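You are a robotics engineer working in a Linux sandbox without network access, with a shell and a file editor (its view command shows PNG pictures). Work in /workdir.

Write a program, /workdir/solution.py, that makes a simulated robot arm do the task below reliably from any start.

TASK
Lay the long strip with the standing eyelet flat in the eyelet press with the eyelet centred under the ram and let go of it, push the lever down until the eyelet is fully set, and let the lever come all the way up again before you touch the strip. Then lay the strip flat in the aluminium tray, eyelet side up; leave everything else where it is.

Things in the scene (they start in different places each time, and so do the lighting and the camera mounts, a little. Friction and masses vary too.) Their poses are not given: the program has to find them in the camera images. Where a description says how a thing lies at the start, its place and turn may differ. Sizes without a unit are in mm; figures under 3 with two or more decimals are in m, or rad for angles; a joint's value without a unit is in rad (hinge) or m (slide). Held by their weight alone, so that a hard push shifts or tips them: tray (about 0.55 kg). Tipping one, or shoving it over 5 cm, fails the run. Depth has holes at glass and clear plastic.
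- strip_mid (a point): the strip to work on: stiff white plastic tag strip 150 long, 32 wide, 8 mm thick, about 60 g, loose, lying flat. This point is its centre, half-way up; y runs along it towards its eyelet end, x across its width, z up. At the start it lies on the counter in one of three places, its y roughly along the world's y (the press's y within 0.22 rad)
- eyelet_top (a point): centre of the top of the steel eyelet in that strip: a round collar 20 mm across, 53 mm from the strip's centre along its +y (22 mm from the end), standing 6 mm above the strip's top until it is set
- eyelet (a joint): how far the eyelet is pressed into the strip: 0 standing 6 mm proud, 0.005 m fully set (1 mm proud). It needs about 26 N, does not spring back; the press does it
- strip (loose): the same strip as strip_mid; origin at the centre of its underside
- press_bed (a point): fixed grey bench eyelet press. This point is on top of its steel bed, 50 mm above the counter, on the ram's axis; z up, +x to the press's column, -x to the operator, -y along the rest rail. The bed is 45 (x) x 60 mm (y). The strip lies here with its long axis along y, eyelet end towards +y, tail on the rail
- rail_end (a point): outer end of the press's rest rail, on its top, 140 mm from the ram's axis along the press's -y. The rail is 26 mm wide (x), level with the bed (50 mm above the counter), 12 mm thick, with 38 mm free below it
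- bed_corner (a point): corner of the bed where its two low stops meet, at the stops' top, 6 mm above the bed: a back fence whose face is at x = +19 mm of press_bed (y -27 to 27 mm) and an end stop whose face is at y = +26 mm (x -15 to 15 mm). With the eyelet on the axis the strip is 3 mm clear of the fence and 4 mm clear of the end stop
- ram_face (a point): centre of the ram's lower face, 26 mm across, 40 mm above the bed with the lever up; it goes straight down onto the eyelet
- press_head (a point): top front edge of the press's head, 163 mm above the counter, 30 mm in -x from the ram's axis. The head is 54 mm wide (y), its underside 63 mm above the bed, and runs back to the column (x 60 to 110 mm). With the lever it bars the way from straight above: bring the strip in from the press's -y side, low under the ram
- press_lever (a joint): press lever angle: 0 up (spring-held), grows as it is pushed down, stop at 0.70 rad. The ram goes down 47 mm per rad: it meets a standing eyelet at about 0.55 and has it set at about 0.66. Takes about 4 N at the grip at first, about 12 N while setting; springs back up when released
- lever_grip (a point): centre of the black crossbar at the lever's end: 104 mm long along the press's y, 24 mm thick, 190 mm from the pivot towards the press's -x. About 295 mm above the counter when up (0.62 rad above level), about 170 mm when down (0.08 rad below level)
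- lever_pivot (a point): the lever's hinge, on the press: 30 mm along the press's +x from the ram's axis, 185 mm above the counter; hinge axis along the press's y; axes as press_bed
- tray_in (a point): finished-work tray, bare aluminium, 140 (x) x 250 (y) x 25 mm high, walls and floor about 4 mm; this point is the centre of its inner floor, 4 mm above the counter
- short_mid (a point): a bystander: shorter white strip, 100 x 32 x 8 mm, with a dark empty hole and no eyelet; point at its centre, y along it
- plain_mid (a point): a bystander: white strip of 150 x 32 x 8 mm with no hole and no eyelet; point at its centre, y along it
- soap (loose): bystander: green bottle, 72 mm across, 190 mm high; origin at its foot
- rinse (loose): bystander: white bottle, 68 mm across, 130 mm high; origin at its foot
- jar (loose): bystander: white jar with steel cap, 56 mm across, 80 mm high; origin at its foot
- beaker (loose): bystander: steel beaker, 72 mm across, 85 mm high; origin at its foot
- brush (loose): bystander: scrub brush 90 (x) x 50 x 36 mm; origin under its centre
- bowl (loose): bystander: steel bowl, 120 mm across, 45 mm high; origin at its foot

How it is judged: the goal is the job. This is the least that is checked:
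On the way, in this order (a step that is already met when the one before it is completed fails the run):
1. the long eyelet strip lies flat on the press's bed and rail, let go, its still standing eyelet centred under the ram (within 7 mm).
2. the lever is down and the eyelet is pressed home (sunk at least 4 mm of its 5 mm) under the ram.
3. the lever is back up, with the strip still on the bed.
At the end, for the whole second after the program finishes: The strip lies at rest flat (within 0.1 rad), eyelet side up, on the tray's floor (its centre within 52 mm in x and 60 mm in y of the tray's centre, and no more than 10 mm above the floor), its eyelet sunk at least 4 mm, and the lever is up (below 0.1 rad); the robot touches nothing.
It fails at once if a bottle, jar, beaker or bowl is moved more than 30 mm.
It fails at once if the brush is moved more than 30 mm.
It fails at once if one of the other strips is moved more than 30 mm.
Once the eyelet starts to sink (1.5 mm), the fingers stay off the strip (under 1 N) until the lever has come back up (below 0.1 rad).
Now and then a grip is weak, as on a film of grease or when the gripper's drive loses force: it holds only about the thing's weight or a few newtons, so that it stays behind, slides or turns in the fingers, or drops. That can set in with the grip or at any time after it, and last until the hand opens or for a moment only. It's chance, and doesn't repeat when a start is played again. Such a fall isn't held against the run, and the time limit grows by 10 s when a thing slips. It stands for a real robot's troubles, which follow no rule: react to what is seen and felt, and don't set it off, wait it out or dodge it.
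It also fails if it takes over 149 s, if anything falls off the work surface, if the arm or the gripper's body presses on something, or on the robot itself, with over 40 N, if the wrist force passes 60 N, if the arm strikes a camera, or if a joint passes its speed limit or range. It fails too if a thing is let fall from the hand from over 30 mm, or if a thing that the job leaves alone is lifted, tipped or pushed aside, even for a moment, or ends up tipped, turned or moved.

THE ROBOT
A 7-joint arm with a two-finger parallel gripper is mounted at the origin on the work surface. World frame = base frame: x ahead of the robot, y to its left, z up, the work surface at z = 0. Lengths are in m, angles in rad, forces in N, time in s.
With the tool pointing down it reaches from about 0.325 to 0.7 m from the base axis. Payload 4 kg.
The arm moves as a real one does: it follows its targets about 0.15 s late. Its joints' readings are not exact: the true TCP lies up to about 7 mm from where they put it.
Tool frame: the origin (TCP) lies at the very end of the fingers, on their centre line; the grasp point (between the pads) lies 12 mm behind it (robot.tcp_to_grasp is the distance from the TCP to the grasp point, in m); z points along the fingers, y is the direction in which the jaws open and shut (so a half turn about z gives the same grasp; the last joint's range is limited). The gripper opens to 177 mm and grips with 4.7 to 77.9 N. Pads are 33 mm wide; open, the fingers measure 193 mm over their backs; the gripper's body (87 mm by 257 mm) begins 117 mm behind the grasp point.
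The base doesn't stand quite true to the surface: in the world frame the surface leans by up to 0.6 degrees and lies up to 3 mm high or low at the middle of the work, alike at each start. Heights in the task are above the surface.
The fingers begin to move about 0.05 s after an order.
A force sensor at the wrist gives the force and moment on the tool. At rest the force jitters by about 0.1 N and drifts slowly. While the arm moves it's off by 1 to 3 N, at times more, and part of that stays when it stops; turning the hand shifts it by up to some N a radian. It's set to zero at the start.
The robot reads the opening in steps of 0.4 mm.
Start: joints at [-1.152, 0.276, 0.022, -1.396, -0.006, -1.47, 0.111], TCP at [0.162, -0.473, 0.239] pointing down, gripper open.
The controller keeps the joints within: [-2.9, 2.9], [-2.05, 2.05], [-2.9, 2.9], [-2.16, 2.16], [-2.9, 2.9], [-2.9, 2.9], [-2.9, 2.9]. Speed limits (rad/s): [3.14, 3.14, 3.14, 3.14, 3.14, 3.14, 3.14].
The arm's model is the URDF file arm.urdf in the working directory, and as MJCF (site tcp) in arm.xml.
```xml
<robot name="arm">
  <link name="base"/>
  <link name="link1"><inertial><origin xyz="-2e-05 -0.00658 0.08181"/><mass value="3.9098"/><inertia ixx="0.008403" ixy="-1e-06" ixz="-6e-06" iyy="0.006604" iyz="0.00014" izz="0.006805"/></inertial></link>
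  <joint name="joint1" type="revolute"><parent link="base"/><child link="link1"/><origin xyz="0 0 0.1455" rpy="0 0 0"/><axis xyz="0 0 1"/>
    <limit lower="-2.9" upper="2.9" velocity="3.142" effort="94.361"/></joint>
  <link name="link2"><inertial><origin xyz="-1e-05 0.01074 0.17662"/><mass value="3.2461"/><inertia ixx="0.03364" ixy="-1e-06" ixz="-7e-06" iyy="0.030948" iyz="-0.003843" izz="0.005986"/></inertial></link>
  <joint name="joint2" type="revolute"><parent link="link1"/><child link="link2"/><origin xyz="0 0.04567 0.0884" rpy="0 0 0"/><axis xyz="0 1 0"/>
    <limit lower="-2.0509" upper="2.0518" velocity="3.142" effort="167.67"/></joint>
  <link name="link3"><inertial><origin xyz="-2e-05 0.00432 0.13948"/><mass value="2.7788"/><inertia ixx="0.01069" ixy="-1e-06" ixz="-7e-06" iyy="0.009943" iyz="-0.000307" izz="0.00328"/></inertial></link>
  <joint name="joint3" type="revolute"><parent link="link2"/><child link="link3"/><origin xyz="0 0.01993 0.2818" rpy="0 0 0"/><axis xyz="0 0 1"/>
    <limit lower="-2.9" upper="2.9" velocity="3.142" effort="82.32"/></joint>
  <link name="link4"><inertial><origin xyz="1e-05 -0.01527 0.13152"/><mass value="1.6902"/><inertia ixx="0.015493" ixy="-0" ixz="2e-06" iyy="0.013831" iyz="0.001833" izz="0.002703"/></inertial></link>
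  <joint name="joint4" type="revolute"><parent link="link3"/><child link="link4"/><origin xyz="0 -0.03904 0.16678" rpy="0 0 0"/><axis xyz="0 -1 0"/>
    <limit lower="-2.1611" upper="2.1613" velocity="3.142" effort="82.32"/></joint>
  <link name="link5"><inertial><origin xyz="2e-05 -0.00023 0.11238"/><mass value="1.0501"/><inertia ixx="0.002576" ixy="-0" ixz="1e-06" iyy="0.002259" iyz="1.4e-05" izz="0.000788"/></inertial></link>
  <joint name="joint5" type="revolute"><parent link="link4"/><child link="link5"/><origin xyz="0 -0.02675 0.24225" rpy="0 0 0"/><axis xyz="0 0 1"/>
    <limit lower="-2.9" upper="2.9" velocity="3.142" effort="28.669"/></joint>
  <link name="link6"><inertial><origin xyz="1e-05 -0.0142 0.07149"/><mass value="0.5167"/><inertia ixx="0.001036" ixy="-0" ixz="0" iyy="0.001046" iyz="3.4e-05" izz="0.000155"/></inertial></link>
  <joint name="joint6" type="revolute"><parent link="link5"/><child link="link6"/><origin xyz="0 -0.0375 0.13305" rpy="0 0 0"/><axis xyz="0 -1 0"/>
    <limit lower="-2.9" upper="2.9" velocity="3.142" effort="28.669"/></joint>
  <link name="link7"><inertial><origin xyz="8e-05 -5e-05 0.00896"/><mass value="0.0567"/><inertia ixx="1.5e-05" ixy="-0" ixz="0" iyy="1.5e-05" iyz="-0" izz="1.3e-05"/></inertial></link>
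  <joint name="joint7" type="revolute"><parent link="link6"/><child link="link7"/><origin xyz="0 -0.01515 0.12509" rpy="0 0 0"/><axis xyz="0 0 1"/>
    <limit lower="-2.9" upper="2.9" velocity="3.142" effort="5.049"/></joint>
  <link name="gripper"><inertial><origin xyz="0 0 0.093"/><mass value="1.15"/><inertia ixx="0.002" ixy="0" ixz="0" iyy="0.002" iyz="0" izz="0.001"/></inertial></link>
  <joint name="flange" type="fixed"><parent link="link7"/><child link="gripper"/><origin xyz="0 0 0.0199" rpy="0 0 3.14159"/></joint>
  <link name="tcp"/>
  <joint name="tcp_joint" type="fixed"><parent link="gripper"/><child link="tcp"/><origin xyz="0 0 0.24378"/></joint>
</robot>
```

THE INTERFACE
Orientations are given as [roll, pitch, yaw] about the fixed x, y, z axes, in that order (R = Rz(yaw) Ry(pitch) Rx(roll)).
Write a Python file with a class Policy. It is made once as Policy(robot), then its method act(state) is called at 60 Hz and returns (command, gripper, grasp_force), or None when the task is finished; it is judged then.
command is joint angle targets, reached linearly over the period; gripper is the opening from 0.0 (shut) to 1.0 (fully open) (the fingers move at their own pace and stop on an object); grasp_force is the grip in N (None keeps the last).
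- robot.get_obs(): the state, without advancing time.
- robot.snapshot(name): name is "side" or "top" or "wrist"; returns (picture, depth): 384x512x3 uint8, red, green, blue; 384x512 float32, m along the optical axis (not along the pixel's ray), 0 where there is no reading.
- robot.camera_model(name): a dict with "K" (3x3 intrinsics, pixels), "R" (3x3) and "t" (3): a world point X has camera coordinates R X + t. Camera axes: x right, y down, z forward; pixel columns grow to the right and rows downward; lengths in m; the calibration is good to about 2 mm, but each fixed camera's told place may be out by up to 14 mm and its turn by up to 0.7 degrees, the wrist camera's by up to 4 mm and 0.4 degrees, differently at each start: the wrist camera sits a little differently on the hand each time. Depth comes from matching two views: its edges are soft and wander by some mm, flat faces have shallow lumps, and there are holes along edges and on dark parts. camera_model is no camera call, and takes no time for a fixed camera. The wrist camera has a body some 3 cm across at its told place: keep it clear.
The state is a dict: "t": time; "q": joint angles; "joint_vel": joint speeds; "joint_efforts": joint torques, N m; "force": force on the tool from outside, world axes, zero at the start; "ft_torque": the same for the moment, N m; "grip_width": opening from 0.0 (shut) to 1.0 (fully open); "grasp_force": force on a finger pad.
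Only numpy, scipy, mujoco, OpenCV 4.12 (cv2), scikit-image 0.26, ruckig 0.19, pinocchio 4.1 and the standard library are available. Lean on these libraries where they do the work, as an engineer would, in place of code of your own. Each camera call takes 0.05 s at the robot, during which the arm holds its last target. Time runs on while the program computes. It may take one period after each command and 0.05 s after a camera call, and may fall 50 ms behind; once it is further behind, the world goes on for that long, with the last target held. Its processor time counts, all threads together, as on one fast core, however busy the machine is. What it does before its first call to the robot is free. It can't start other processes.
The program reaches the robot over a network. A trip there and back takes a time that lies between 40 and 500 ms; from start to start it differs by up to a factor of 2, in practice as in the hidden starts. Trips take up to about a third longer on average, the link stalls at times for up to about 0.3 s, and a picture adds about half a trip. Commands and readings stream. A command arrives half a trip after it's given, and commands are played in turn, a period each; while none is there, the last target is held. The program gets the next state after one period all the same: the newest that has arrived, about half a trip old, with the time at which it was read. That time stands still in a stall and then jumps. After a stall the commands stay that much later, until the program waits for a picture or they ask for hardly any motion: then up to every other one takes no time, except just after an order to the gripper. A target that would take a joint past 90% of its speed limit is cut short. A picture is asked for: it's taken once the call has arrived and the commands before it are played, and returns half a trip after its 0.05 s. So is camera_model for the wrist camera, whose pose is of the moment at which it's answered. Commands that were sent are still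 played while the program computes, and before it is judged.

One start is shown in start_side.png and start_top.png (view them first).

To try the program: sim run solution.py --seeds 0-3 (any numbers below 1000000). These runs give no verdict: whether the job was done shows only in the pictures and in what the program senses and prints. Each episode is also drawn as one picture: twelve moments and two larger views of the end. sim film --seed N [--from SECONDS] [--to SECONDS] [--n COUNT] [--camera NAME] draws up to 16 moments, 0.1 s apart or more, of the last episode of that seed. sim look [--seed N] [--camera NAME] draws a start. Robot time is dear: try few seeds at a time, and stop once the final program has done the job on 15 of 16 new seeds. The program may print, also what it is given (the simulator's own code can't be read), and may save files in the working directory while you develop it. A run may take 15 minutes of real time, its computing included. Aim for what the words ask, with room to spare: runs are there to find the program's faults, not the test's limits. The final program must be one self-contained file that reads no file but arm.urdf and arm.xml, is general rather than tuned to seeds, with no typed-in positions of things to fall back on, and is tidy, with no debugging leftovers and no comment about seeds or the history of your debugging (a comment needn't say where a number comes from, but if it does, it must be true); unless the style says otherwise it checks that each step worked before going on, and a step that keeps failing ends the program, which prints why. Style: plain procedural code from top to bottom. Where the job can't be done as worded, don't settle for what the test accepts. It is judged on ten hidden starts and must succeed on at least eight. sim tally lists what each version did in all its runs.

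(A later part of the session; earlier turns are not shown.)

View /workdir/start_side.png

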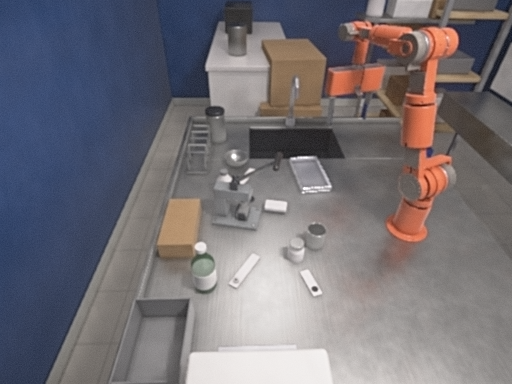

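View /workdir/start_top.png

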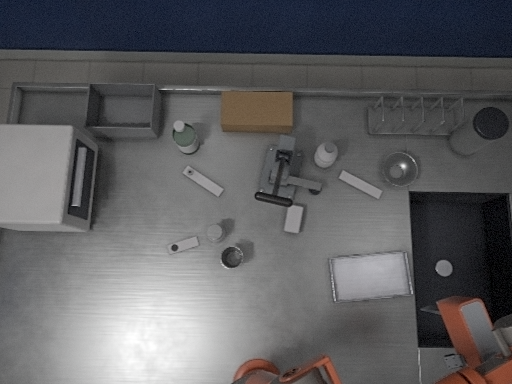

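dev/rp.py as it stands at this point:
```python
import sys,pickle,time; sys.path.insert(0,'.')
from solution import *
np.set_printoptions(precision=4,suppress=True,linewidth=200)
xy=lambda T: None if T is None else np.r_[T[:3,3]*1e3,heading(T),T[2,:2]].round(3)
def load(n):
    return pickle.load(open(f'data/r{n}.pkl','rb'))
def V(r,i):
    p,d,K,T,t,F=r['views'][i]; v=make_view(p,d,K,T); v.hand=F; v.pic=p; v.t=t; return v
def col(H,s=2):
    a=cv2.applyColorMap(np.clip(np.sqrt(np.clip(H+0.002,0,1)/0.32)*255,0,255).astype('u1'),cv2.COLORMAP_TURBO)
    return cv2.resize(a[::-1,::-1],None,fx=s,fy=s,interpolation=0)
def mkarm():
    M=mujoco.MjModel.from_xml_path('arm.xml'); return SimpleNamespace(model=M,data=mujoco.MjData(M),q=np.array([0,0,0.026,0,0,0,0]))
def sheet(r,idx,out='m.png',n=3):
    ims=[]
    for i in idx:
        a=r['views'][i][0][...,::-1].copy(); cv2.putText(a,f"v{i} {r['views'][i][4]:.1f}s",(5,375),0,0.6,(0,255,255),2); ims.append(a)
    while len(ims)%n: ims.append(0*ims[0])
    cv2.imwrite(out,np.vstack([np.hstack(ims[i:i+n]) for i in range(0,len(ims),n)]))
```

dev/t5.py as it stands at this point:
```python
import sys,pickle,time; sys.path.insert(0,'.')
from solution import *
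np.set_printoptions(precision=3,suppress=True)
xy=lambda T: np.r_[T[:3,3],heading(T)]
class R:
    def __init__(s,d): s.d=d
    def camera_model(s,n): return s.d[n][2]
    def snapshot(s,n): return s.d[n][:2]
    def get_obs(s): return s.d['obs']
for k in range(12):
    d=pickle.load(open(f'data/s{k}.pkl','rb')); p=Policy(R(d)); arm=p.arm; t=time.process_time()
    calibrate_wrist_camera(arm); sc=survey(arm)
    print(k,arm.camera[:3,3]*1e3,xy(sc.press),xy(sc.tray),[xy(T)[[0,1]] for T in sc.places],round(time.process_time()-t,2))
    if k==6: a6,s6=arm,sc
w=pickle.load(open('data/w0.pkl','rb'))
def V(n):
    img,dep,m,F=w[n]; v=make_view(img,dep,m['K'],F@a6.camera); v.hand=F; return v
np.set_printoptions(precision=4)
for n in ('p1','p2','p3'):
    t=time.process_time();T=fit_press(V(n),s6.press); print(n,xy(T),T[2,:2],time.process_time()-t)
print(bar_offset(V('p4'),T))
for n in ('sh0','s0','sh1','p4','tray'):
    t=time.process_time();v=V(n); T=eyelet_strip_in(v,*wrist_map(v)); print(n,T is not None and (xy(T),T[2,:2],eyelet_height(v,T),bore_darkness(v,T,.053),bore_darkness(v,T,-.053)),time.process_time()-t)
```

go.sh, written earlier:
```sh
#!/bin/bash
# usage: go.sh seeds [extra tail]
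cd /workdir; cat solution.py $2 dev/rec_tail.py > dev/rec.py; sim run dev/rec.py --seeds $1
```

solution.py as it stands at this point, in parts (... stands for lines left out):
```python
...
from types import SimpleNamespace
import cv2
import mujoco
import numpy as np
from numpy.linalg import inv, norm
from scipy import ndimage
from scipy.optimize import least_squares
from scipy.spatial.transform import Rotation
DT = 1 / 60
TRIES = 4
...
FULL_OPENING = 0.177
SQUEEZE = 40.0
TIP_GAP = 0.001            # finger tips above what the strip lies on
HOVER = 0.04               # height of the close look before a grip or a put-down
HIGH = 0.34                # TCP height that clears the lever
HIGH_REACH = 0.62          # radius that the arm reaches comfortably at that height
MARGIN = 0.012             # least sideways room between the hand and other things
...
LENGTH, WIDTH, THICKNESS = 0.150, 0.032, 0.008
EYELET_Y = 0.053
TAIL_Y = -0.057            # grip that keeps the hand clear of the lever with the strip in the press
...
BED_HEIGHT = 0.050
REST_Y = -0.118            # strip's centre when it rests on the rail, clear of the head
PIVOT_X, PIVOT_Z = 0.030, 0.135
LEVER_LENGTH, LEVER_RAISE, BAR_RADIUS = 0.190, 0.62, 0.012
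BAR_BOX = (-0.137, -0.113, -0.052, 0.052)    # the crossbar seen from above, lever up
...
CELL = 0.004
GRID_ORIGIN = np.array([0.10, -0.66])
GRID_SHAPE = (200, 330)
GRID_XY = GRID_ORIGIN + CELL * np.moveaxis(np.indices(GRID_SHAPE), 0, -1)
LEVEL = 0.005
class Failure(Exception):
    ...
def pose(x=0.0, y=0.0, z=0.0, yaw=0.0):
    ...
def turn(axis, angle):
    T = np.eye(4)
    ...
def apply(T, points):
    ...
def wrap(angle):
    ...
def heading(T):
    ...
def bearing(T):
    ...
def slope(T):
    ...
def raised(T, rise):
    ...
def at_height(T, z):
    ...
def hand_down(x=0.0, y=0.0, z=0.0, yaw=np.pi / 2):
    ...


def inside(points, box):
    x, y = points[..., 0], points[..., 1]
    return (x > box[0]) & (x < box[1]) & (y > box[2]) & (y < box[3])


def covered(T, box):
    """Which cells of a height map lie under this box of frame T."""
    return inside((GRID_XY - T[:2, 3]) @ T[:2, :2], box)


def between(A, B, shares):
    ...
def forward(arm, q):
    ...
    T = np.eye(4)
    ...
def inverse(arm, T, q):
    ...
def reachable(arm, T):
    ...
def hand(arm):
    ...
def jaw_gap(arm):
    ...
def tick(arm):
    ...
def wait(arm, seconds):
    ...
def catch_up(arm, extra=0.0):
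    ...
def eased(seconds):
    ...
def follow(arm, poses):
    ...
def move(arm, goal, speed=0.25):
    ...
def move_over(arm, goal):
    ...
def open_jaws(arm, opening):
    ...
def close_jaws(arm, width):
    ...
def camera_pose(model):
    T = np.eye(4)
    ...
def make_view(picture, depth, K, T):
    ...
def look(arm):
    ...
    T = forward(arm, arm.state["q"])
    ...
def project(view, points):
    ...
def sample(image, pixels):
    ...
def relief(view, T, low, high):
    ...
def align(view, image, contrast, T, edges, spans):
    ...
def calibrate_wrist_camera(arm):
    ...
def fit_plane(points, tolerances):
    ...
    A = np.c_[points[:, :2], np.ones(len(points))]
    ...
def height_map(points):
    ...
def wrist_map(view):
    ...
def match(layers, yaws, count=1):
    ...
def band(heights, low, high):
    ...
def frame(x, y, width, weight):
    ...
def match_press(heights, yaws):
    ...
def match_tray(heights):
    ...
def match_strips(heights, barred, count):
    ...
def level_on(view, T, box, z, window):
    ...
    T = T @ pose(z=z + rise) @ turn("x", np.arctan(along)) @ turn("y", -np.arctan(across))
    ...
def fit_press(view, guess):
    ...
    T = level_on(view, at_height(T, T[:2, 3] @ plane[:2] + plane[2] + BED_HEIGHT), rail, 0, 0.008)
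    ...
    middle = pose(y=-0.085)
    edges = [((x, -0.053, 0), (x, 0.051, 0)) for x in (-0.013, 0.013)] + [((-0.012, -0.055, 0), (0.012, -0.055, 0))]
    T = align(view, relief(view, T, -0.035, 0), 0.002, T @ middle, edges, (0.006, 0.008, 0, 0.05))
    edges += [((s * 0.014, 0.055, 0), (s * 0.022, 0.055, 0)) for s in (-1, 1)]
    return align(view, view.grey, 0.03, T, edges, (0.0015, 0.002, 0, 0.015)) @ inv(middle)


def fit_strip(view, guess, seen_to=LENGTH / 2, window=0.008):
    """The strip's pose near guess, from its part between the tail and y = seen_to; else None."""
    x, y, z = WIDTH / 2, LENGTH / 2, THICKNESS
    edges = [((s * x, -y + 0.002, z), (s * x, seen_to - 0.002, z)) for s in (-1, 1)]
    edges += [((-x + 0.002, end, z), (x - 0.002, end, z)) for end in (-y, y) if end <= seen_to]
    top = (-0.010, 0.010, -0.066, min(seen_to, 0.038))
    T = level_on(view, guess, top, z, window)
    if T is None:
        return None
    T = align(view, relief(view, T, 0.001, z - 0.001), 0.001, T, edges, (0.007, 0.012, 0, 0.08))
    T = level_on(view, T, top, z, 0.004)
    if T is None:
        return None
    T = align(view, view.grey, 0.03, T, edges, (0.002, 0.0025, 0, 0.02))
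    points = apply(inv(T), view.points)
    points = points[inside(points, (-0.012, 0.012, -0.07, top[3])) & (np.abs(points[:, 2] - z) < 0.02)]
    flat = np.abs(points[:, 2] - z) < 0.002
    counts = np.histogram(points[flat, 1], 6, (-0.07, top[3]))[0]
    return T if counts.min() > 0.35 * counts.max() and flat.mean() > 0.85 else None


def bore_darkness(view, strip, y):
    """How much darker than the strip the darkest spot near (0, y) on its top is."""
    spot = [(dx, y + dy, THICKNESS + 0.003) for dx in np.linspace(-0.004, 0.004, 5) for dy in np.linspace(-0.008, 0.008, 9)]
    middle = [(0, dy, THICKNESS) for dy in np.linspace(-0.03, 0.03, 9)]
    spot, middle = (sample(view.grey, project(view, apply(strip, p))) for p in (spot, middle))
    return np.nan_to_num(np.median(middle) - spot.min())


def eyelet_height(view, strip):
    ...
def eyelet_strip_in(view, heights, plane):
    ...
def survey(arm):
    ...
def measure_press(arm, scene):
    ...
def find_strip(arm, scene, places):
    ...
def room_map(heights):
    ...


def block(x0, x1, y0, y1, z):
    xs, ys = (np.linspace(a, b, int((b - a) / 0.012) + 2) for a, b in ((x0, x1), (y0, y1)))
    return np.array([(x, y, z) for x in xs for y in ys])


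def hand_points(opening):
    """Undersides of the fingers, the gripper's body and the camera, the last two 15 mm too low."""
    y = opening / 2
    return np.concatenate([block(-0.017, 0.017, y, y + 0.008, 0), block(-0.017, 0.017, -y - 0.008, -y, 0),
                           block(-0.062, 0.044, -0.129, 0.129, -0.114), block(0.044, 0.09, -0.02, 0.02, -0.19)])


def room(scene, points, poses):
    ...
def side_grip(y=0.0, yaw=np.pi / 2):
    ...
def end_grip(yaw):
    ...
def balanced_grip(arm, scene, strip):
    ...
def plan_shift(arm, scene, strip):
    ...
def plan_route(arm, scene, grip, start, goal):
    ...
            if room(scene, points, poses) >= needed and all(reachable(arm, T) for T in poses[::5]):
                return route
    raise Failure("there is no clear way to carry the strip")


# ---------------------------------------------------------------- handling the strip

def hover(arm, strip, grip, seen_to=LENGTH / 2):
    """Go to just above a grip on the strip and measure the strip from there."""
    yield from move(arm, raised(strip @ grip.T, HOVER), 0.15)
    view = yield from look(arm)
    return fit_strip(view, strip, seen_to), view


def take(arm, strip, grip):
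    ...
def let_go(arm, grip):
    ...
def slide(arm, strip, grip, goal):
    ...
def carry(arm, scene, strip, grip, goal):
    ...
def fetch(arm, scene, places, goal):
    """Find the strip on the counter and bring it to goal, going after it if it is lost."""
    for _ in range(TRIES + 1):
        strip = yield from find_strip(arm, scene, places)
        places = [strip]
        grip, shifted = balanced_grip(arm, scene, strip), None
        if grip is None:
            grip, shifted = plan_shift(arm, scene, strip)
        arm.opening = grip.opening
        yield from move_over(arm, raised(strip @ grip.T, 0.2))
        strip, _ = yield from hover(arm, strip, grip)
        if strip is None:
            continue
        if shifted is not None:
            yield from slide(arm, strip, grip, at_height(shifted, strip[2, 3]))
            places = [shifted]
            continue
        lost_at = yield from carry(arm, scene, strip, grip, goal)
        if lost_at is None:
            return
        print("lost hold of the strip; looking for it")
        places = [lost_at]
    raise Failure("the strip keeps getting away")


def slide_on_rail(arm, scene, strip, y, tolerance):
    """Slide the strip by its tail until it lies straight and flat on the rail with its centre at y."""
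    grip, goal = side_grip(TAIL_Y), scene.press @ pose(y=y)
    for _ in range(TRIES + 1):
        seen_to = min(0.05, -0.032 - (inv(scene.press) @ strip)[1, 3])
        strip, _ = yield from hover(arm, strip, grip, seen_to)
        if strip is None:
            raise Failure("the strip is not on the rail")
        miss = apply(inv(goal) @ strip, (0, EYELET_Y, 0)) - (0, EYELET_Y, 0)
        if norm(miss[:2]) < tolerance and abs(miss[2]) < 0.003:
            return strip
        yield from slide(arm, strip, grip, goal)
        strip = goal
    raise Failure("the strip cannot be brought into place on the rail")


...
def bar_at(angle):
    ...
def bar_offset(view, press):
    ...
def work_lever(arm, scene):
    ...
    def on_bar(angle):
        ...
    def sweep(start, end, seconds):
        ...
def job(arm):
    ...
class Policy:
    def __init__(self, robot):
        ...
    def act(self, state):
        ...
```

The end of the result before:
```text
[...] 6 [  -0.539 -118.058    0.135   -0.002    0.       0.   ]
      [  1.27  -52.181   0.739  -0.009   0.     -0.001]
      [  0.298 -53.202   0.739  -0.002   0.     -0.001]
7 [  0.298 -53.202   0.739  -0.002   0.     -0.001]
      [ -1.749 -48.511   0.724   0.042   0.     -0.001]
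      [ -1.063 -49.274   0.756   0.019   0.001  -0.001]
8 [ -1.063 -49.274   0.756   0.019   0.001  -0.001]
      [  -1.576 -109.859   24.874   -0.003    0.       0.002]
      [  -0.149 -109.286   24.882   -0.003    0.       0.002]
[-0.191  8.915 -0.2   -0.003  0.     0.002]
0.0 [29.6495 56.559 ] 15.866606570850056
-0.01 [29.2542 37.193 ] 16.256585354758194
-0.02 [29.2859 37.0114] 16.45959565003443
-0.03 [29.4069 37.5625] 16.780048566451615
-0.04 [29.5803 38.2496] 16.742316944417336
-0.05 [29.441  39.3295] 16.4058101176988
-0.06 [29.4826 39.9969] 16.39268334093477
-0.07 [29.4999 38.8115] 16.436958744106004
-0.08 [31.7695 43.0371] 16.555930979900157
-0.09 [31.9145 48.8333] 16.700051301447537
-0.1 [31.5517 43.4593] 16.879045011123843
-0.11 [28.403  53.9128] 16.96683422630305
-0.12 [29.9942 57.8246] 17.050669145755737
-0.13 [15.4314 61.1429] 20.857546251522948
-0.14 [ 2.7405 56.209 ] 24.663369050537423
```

```bash
cd /workdir; python - <<'E'
s=open('solution.py').read()
a=s.index('def fit_strip'); b=s.index('def bore_darkness')
s=s[:a]+'''def fit_strip(view, guess, window=0.008):
    """The strip's pose near guess, from the parts of it that nothing hides; None if it is not there."""
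    x, y, z = WIDTH / 2, LENGTH / 2, THICKNESS
    edges = [((s * x, -y + 0.002, z), (s * x, y - 0.002, z)) for s in (-1, 1)]
    edges += [((-x + 0.002, s * y, z), (x - 0.002, s * y, z)) for s in (-1, 1)]
    top = (-0.010, 0.010, -0.066, 0.066)
    T = level_on(view, guess, top, z, window)
    if T is None:
        return None
    hidden = np.where(ndimage.maximum_filter(relief(view, T, 0, 1) > z + 0.02, 9), np.nan, 0)
    T = align(view, relief(view, T, 0.001, z - 0.001) + hidden, 0.001, T, edges, (0.007, 0.012, 0, 0.08))
    T = level_on(view, T, top, z, 0.004)
    if T is None:
        return None
    T = align(view, view.grey + hidden, 0.03, T, edges, (0.002, 0.0025, 0, 0.02))
    face = block(-0.012, 0.012, -0.07, 0.07, z, spacing=0.004)
    face = face[np.hypot(face[:, 0], np.abs(face[:, 1]) - EYELET_Y) > 0.013]
    misfit = np.abs(sample(relief(view, T, -1, 1) + hidden, project(view, apply(T, face))) - z)
    return T if np.mean(misfit < 0.002) > max(0.4, 8 * np.mean(misfit >= 0.002)) else None


'''+s[b:]
a=s.index('def block'); b=s.index('def hand_points')
s=s[:a]+s[b:]
s=s.replace('''def covered(''','''def block(x0, x1, y0, y1, z, spacing=0.012):
    """Points that fill a box at height z."""
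    xs, ys = (np.linspace(a, b, int((b - a) / spacing) + 2) for a, b in ((x0, x1), (y0, y1)))
    return np.array([(x, y, z) for x in xs for y in ys])


def covered(''')
s=s.replace("def hover(arm, strip, grip, seen_to=LENGTH / 2):","def hover(arm, strip, grip):").replace("fit_strip(view, strip, seen_to), view","fit_strip(view, strip), view")
s=s.replace('''        seen_to = min(0.05, -0.032 - (inv(scene.press) @ strip)[1, 3])
        strip, _ = yield from hover(arm, strip, grip, seen_to)''','''        strip, _ = yield from hover(arm, strip, grip)''')
s=s.replace('''    return np.concatenate([block(-0.017, 0.017, y, y + 0.008, 0), block(-0.017, 0.017, -y - 0.008, -y, 0),
                           block(''','''    finger = np.concatenate([block(-0.017, 0.017, y, y + 0.008, 0), block(-0.017, 0.017, y, y + 0.028, -0.07)])
    return np.concatenate([finger, finger * (1, -1, 1),
                           block(''')
open('solution.py','w').write(s)
E
cat > dev/t6.py <<'E'
import sys; sys.path.insert(0,'dev')
from rp import *
r=load(1); P=r['scene'].press
for i,y in ((6,-.118),(7,-.053),(8,-.053)):
  for d in (0,0.008,-0.008):
    T=fit_strip(V(r,i),P@pose(d/2,y+d,0,d*4)); print(i,xy(inv(P)@T) if T is not None else None)
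v=V(r,5); T=fit_strip(v,v.hand@inv(side_grip(0.002).T)); print(xy(side_grip(0.002).T@inv(v.hand)@T))
E
python dev/t6.py; python dev/t5.py | tail -5; dev/go.sh 7
```

```text
6 [  -0.536 -118.055    0.163   -0.002    0.       0.002]
6 [  -0.536 -118.095    0.174   -0.003    0.       0.001]
6 [  -0.567 -118.111    0.175   -0.002    0.       0.001]
7 [  0.232 -53.241   0.757  -0.002   0.     -0.   ]
7 [  0.29  -53.157   0.757  -0.002   0.      0.   ]
7 [  0.278 -53.18    0.757  -0.002   0.     -0.   ]
8 [ -0.75  -49.313   0.769   0.005   0.     -0.001]
8 [ -1.109 -49.314   0.772   0.02    0.001  -0.   ]
8 [ -0.944 -49.262   0.765   0.014   0.001  -0.   ]
[ 1.068  8.804 -0.196  0.025  0.     0.003]
sh0 (array([ 0.654 ,  0.2314,  0.0002, -0.042 ]), array([ 0.    , -0.0046]), np.float64(0.005737639803172816), np.float64(1.2712349744353464), np.float64(0.016709941361165548)) 0.7455551469999993
s0 (array([ 0.6546,  0.2321,  0.001 , -0.0408]), array([-0.    , -0.0073]), np.float64(0.006034066020241715), np.float64(1.219872479437075), np.float64(-0.016150268405972668)) 0.7423093749999996
sh1 (array([ 0.655 ,  0.2317,  0.0004, -0.0388]), array([-0.    , -0.0015]), np.float64(0.006213952649786489), np.float64(1.3148157782670387), np.float64(0.03189419880721012)) 0.74879915
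p4 (array([ 0.6521,  0.2349, -0.0005, -0.0413]), array([-0.    ,  0.0005]), np.float64(0.006064320609385021), np.float64(1.394245265539054), np.float64(0.059983218674637406)) 0.7362401099999989
tray False 0.9587202789999996
seed 7: ran (109.58 s, 1.49 s of it while the program computed)
  peaks (forces smoothed over 0.04 s; joint_speed as a share of its limit): {'wrist_N': 24.47, 'joint_speed': 0.57}
  printed:
    [0.0-7.4] v2 measure_press [651.976   8.4    50.728  -0.123  -0.     -0.01 ] 
    [7.4-13.3] v3 find_strip [383.131 224.8     2.743   0.022  -0.     -0.01 ] 
    [15.3-17.7] v4 hover [382.562 228.477   2.619   0.026   0.     -0.008] [-294.343  185.887  -46.27     0.149    0.002    0.002]
    route 3 0.198 0.03
    [19.3-20.2] v4 close_jaws True (31.7, 40.4)
    [17.7-30.6] v5 carry None 
    [30.6-32.5] v6 hover [ 635.977 -108.647   52.082   -0.147    0.      -0.009] [  -1.537 -118.133    0.151   -0.024   -0.       0.002]
    [34.0-34.9] v6 close_jaws True (31.7, 40.0)
    [32.5-38.5] v6 slide None 
    [38.5-39.9] v7 hover [645.782 -44.161  51.969  -0.123  -0.     -0.011] [  0.293 -52.934   0.702   0.      0.     -0.001]
    [30.6-39.9] v7 slide_on_rail [645.782 -44.161  51.969  -0.123  -0.     -0.011] [  0.293 -52.934   0.702   0.      0.     -0.001]
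    0.53 3.6
    0.54 3.8
    0.55 4.0
    0.56 10.3
    0.57 10.2
    0.58 9.8
    0.59 10.1
    0.6 9.9
    0.61 10.1
    0.62 9.9
    0.63 9.9
    0.64 10.0
    0.65 9.9
    0.66 9.8
    0.67 12.7
    0.68 17.6
    0.69 22.4
    [0.0017 0.     0.0022] [0.0016 0.     0.0018]
    [39.9-82.1] v9 work_lever None 
    [85.2-87.5] v10 hover [645.655 -44.368  51.81   -0.123  -0.     -0.01 ] [  0.192 -53.153   0.541  -0.      0.     -0.   ]
    [89.0-89.9] v10 close_jaws True (31.7, 9.9)
    [87.5-93.5] v10 slide None 
    [93.5-94.9] v11 hover [ 637.095 -108.129   52.213   -0.11     0.      -0.006] [  -0.49  -117.484    0.288    0.013    0.       0.004]
    [85.2-94.9] v11 slide_on_rail [ 637.095 -108.129   52.213   -0.11     0.      -0.006] [  -0.49  -117.484    0.288    0.013    0.       0.004]
    [94.9-96.8] v12 hover [ 637.584 -108.888   52.679   -0.111    0.      -0.005] [   0.088 -118.181    0.748    0.012    0.       0.005]
    eyelet 0.0010594834836851579
    route 2 0.094 0.0
    [98.3-99.2] v12 close_jaws True (31.7, 17.4)
    [96.8-106.2] v13 carry None 
    saved 2
seed 7 drawn, picture: /workdir/pics/film_16_7.png
1 run
```

View /workdir/pics/film_16_7.png

```bash
cd /workdir; python - <<'E'
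import sys; sys.path.insert(0,'dev')
from rp import *
r=load(2); sheet(r,[4,5,6,8,12,13]); L=r['log']; arm=mkarm(); P=r['scene'].press
for l in L[((L[:,0]>44)&(L[:,0]<51))|((L[:,0]>70)&(L[:,0]<81))][::15]:
    print(round(l[0],2),((inv(P)@forward(arm,l[1:8]))[:3,3]*1e3).round(1),((inv(P)@forward(arm,l[8:15]))[:3,3]*1e3).round(1),(l[15:18]@P[:3,:3]).round(1),round(l[18]*177,1),round(l[19],1))
for l in L[((L[:,0]>89)&(L[:,0]<93))|((L[:,0]>98.5)&(L[:,0]<102))][::10]:
    print(round(l[0],2),((inv(P)@forward(arm,l[8:15]))[:3,3]*1e3).round(1),(l[15:18]@P[:3,:3]).round(1),round(l[18]*177,1),round(l[19],1))
E
```

View /workdir/m.png

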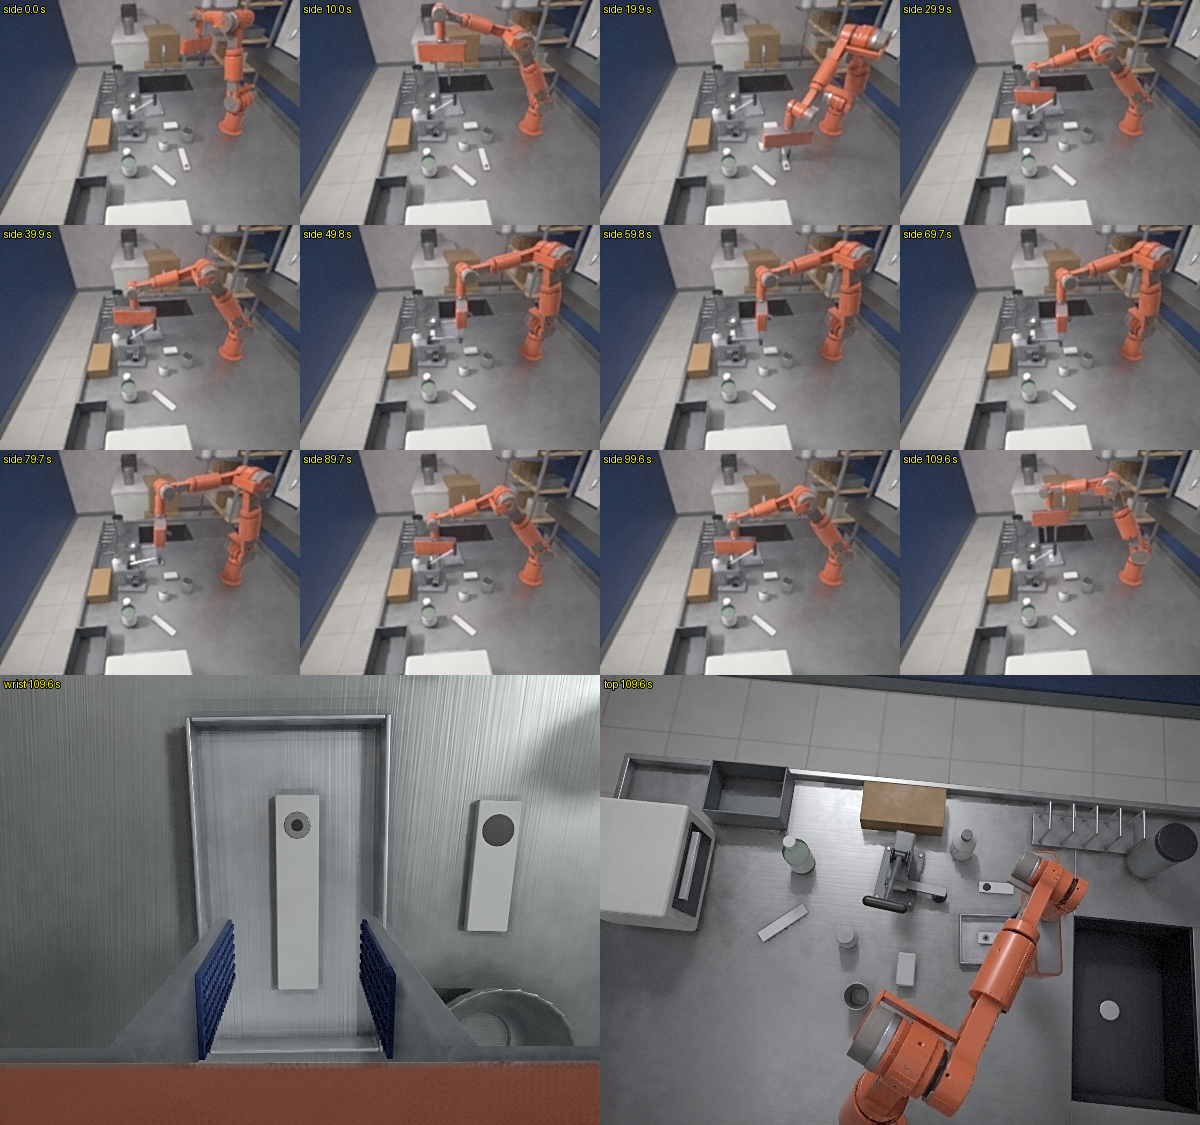

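```text
44.02 [-124.6   -0.   292.4] [-123.8   -0.2  289.1] [-0.7  0.2 -1.2] 59.8 0.0
44.88 [-124.6   -0.   292.4] [-124.7   -0.2  292.8] [-0.4  0.2 -0.7] 59.8 0.0
45.14 [-124.6   -0.   292.4] [-124.8    0.1  292.8] [-0.6 -0.1 -0.8] 59.8 0.0
45.38 [-124.6   -0.   292.4] [-124.8    0.1  292.8] [-0.4 -0.1 -0.8] 41.7 0.0
45.62 [-124.2   -0.   289.9] [-124.8    0.1  292.8] [-0.6 -0.1 -0.8] 20.3 0.0
45.84 [-120.9   -0.   271.6] [-124.8    0.1  292.8] [-0.4 -0.1 -0.6] 19.9 0.0
46.14 [-119.6   -0.   264.2] [-124.5    0.2  292.3] [-0.5  0.3  0. ] 19.9 0.0
46.39 [-119.6   -0.   264.2] [-121.9    1.   276.7] [-0.7  0.  -0.1] 19.9 0.0
46.63 [-119.6   -0.   264.2] [-120.     0.4  265.7] [-0.1  0.2 -1.3] 19.9 0.0
46.89 [-119.8   -0.   263.9] [-119.6   -0.   264.4] [-0.6  0.1 -0.8] 19.9 0.0
47.15 [-122.1   -0.   260.8] [-119.6   -0.1  264.3] [-0.7  0.1 -0.7] 19.9 0.0
47.37 [-127.4   -0.   253.1] [-119.7   -0.1  263.9] [-0.4 -0.1 -0.5] 19.9 0.0
47.63 [-135.1   -0.   240.3] [-120.9   -0.3  259.8] [-0.4  0.7  0.8] 19.9 1.0
47.86 [-143.2   -0.   223.6] [-123.7   -0.3  256.4] [0.7 1.  1.4] 19.9 0.8
48.13 [-149.8   -0.   205.4] [-131.7   -0.4  245.3] [0.9 0.6 1.4] 19.9 0.8
48.4 [-154.2   -0.   188.8] [-140.9   -0.2  229.5] [-1.8  0.9  2.8] 19.9 1.4
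48.64 [-156.4   -0.   176.5] [-149.    -0.   212.3] [-2.3  1.5  2.8] 19.9 1.7
48.84 [-157.2   -0.   169.9] [-153.4   -0.   198. ] [-4.4  1.2  4. ] 19.9 2.0
49.15 [-157.4   -0.   168.2] [-156.1   -0.   180.3] [-4.2 -0.   2.5] 19.9 1.8
49.39 [-157.6   -0.   166.3] [-157.2    0.1  172. ] [-3.7 -0.   2.9] 19.9 1.8
49.61 [-157.6   -0.   166.3] [-157.4    0.1  168.9] [-4.1  0.   3. ] 19.9 1.7
49.88 [-157.6   -0.   166.3] [-157.5    0.1  167. ] [-3.5 -0.   2.9] 19.9 1.7
50.14 [-157.6   -0.   166.3] [-157.6    0.1  166.5] [-3.9 -0.1  2.9] 19.9 1.7
50.36 [-157.6   -0.   166.3] [-157.5    0.1  166.5] [-3.6  0.2  2.9] 19.9 1.7
50.65 [-157.7   -0.   164.4] [-157.5    0.1  166.5] [-3.5  0.1  3. ] 19.9 1.7
50.9 [-157.7   -0.   164.4] [-157.4    0.1  166.4] [-4.1 -0.1  3.1] 19.9 1.7
70.12 [-158.2   -0.   141.6] [-159.3    0.3  142.4] [-7.4  1.2  9.1] 19.9 4.9
70.38 [-158.2   -0.   141.6] [-159.3    0.3  142.4] [-7.4  1.2  9.1] 19.9 4.9
70.61 [-158.2   -0.   141.6] [-159.3    0.3  142.4] [-7.4  1.4  9. ] 19.9 4.9
70.88 [-158.2   -0.   141.6] [-159.3    0.3  142.4] [-7.5  1.3  9.1] 19.9 4.9
71.13 [-158.1   -0.   140.6] [-159.3    0.3  142.4] [-7.4  1.3  9. ] 19.9 4.9
71.37 [-158.1   -0.   139.7] [-159.3    0.3  142.4] [-7.3  1.3  9.2] 19.9 4.9
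71.62 [-158.1   -0.   139.7] [-159.4    0.3  141.7] [-7.4  1.2  9.4] 19.9 4.9
71.88 [-158.1   -0.   139.7] [-159.4    0.3  141. ] [-8.4  1.2 11.8] 19.9 6.2
72.12 [-158.1   -0.   139.7] [-159.4    0.3  141. ] [-8.2  1.  11.9] 19.9 6.3
72.38 [-158.1   -0.   139.7] [-159.4    0.3  141. ] [-8.1  1.3 11.8] 19.9 6.3
72.6 [-158.1   -0.   139.7] [-159.4    0.3  141. ] [-8.2  1.4 11.8] 19.9 6.3
72.88 [-158.1   -0.   139.7] [-159.4    0.3  141. ] [-8.2  1.2 12. ] 19.9 6.3
73.09 [-158.1   -0.   139.7] [-159.4    0.3  141. ] [-8.3  1.2 12. ] 19.9 6.3
73.38 [-158.1   -0.   139.5] [-159.4    0.3  141. ] [-8.4  1.4 11.8] 19.9 6.3
73.58 [-158.    -0.   137.8] [-159.4    0.3  141. ] [-8.4  1.3 11.8] 19.9 6.3
73.87 [-158.    -0.   137.8] [-159.4    0.3  140.8] [-8.6  1.4 12.9] 19.9 6.7
74.1 [-158.    -0.   137.8] [-159.4    0.3  140.1] [-9.6  1.4 16.4] 19.9 8.6
74.38 [-158.    -0.   137.8] [-159.4    0.3  140. ] [-9.7  1.4 16.7] 19.9 8.7
74.62 [-158.    -0.   137.8] [-159.4    0.3  140. ] [-9.6  1.4 16.9] 19.9 8.7
74.85 [-158.    -0.   137.8] [-159.4    0.3  140. ] [-9.8  1.3 16.8] 19.9 8.7
75.1 [-158.    -0.   137.8] [-159.4    0.3  140. ] [-9.7  1.4 16.7] 19.9 8.7
75.38 [-158.    -0.   137.8] [-159.4    0.3  140. ] [-9.6  1.2 16.8] 19.9 8.7
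75.61 [-158.    -0.   137.8] [-159.4    0.3  140. ] [-9.7  1.3 16.9] 19.9 8.7
75.87 [-157.9   -0.   135.9] [-159.4    0.3  140. ] [-9.7  1.4 16.8] 19.9 8.7
76.13 [-157.9   -0.   135.9] [-159.4    0.3  140. ] [-9.9  1.3 16.8] 19.9 8.7
76.37 [-157.9   -0.   135.9] [-159.4    0.3  139.2] [-10.9   1.2  20.8] 19.9 10.8
76.62 [-157.9   -0.   135.9] [-159.3    0.3  139. ] [-11.2   1.4  21.4] 19.9 11.2
76.86 [-157.9   -0.   135.9] [-159.3    0.3  139. ] [-11.2   1.1  21.6] 19.9 11.2
77.12 [-157.9   -0.   135.9] [-159.4    0.3  139. ] [-11.2   1.2  21.6] 19.9 11.2
77.38 [-157.9   -0.   135.9] [-159.3    0.3  139. ] [-11.1   1.3  21.5] 19.9 11.2
77.63 [-157.9   -0.   135.9] [-159.3    0.3  139. ] [-11.3   1.4  21.7] 19.9 11.2
77.82 [-157.9   -0.   135.9] [-159.3    0.3  139. ] [-11.1   1.5  21.6] 19.9 11.2
78.11 [-157.9   -0.   136.5] [-159.3    0.3  139. ] [-11.    1.3  21.4] 19.9 11.2
78.38 [-158.2   -0.   141.9] [-159.4    0.3  139. ] [-11.    1.4  21.7] 19.9 11.2
78.58 [-158.3   -0.   154.7] [-159.3    0.3  139. ] [-11.3   1.3  21.5] 19.9 11.2
78.88 [-156.6   -0.   174.6] [-159.4    0.3  140.1] [-7.9  1.6 12.7] 19.9 6.7
79.12 [-151.8   -0.   198.6] [-158.9    0.1  147.8] [-2.6  0.4  1.5] 19.9 1.5
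79.38 [-143.6   -0.   222.5] [-156.6   -0.   169.4] [-1.6 -1.1  1.9] 19.9 1.3
79.63 [-133.9   -0.   242.4] [-150.4   -0.3  195.8] [-0.5 -0.3  0.7] 19.9 0.9
79.88 [-125.5   -0.   255.9] [-142.7   -0.5  220.1] [ 0.9 -0.5  1.2] 19.9 0.7
80.12 [-120.8   -0.   262.6] [-134.1   -0.4  239.7] [ 0.8 -0.7  0.9] 19.9 0.6
80.38 [-119.6   -0.   264.1] [-126.4   -0.4  254.1] [ 0.9 -0.2  1.2] 19.9 0.6
80.63 [-120.5   -0.   269.4] [-122.1   -0.2  261.1] [-0.4 -0.2 -0.8] 19.9 0.0
80.87 [-123.9   -0.   288.2] [-120.1    0.1  263.6] [-0.3 -0.1 -1. ] 19.9 0.0
89.02 [   0.2 -110.3    8.6] [-1.2 -0.5 -0.4] 59.8 0.0
89.18 [   0.1 -110.2    3.7] [-1.  -0.7 -0.8] 59.8 0.0
89.34 [   0.1 -110.2    2. ] [-0.7 -0.5 -0.5] 59.8 0.0
89.53 [   0.2 -110.2    1.7] [-0.7 -0.2 -0.2] 44.5 0.0
89.72 [   0.2 -110.2    1.7] [-0.6 -0.4 -0.3] 31.7 40.0
89.88 [   0.3 -110.2    1.7] [-0.7 -0.5 -0.5] 31.7 10.0
90.04 [   0.3 -110.2    1.7] [-0.7 -0.2 -0.4] 31.7 9.7
90.16 [   0.3 -110.2    1.7] [-0.6 -0.3 -0.5] 31.7 9.7
90.37 [   0.3 -110.3    1.7] [-0.6 -0.2 -0.5] 31.7 9.7
90.5 [   0.3 -110.3    1.6] [-0.7 -0.2 -0.3] 31.7 9.7
90.69 [  -0.5 -110.4    1.7] [-0.4 -0.5 -0.6] 31.7 9.7
90.88 [  -1.5 -110.5    1.9] [-0.8 -0.5 -1.3] 31.7 9.7
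91.04 [  -0.7 -111.2    2.6] [-0.9 -0.8 -1.4] 31.7 9.7
91.22 [  -0.3 -117.8    3.2] [-0.8 -0.7 -1.8] 31.7 9.7
91.38 [  -0.1 -127.8    3.8] [-1.  -0.1 -1.2] 31.7 9.7
91.55 [   0.3 -140.7    4.9] [-0.8  0.  -1.2] 31.7 9.7
91.71 [   0.7 -153.7    6.4] [-0.9 -0.5 -1.5] 31.7 9.7
91.87 [   0.3 -166.1    6. ] [-0.9 -0.7 -1. ] 31.7 9.7
92.02 [  -0.2 -172.8    4.8] [-0.9 -0.8 -1. ] 31.7 9.7
92.19 [  -0.1 -174.9    4.3] [-0.9 -0.4 -1.3] 31.7 9.7
92.34 [  -0.2 -175.     3.7] [-1.  -0.4 -1.1] 31.7 9.7
92.53 [   0.1 -175.     2.6] [-0.8 -0.4 -0.4] 31.7 9.7
92.69 [   0.4 -175.     2.3] [-0.6 -0.5 -0.1] 31.7 9.7
92.87 [   0.1 -175.     1.4] [-0.5 -0.6 -0.6] 53.1 0.0
98.56 [  -0.1 -116.5    3.8] [-0.5 -0.5 -0.7] 59.8 0.0
98.71 [   0.  -116.5    2.2] [-1.  -0.9 -0.8] 59.8 0.0
98.87 [   0.1 -116.5    1.9] [-0.7 -0.7 -0.9] 50.6 0.0
99.05 [   0.1 -116.5    1.8] [-0.9 -0.7 -0.9] 31.7 40.0
99.2 [   0.1 -116.5    1.8] [-0.7 -0.7 -0.8] 31.7 19.6
99.39 [   0.1 -116.5    1.8] [-0.6 -0.7 -0.4] 31.7 17.0
99.5 [   0.1 -116.5    1.8] [-0.8 -0.8 -0.3] 31.7 17.0
99.71 [   0.1 -116.5    1.8] [-0.8 -0.6 -0.5] 31.7 17.0
99.86 [   0.1 -116.5    1.8] [-0.8 -0.7 -0.4] 31.7 17.0
100.05 [  -2.1 -116.5    2.4] [-0.8 -1.  -2. ] 31.7 17.0
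100.17 [  -2.9 -116.6    7.6] [-0.8 -0.1 -2.3] 31.7 17.0
100.38 [  -0.5 -116.6   18.8] [-1.3 -0.8 -1.5] 31.7 17.0
100.55 [  -0.4 -116.7   21.8] [-1.3 -0.3 -2.4] 31.7 17.0
100.67 [  -0.4 -116.8   26.9] [-1.2 -0.7 -2.1] 31.7 17.0
100.87 [   0.4 -117.    39.1] [-0.4 -0.6 -1.5] 31.7 17.0
101.04 [  -0.2 -116.8   41.5] [-1.  -0.8 -1.6] 31.7 17.0
101.22 [  -2.1 -125.7   43. ] [ 0.1  0.4 -1.1] 31.7 17.0
101.36 [  -9.9 -143.8   42.2] [-0.9  0.5 -2. ] 31.7 17.0
101.52 [ -21.7 -174.2   42.1] [-0.3 -0.1 -2. ] 31.7 17.0
101.72 [ -42.1 -226.    41.7] [ 0.1  1.  -2. ] 31.7 17.0
101.88 [ -58.4 -267.    41.4] [-0.1 -0.2 -1.9] 31.7 17.0
```

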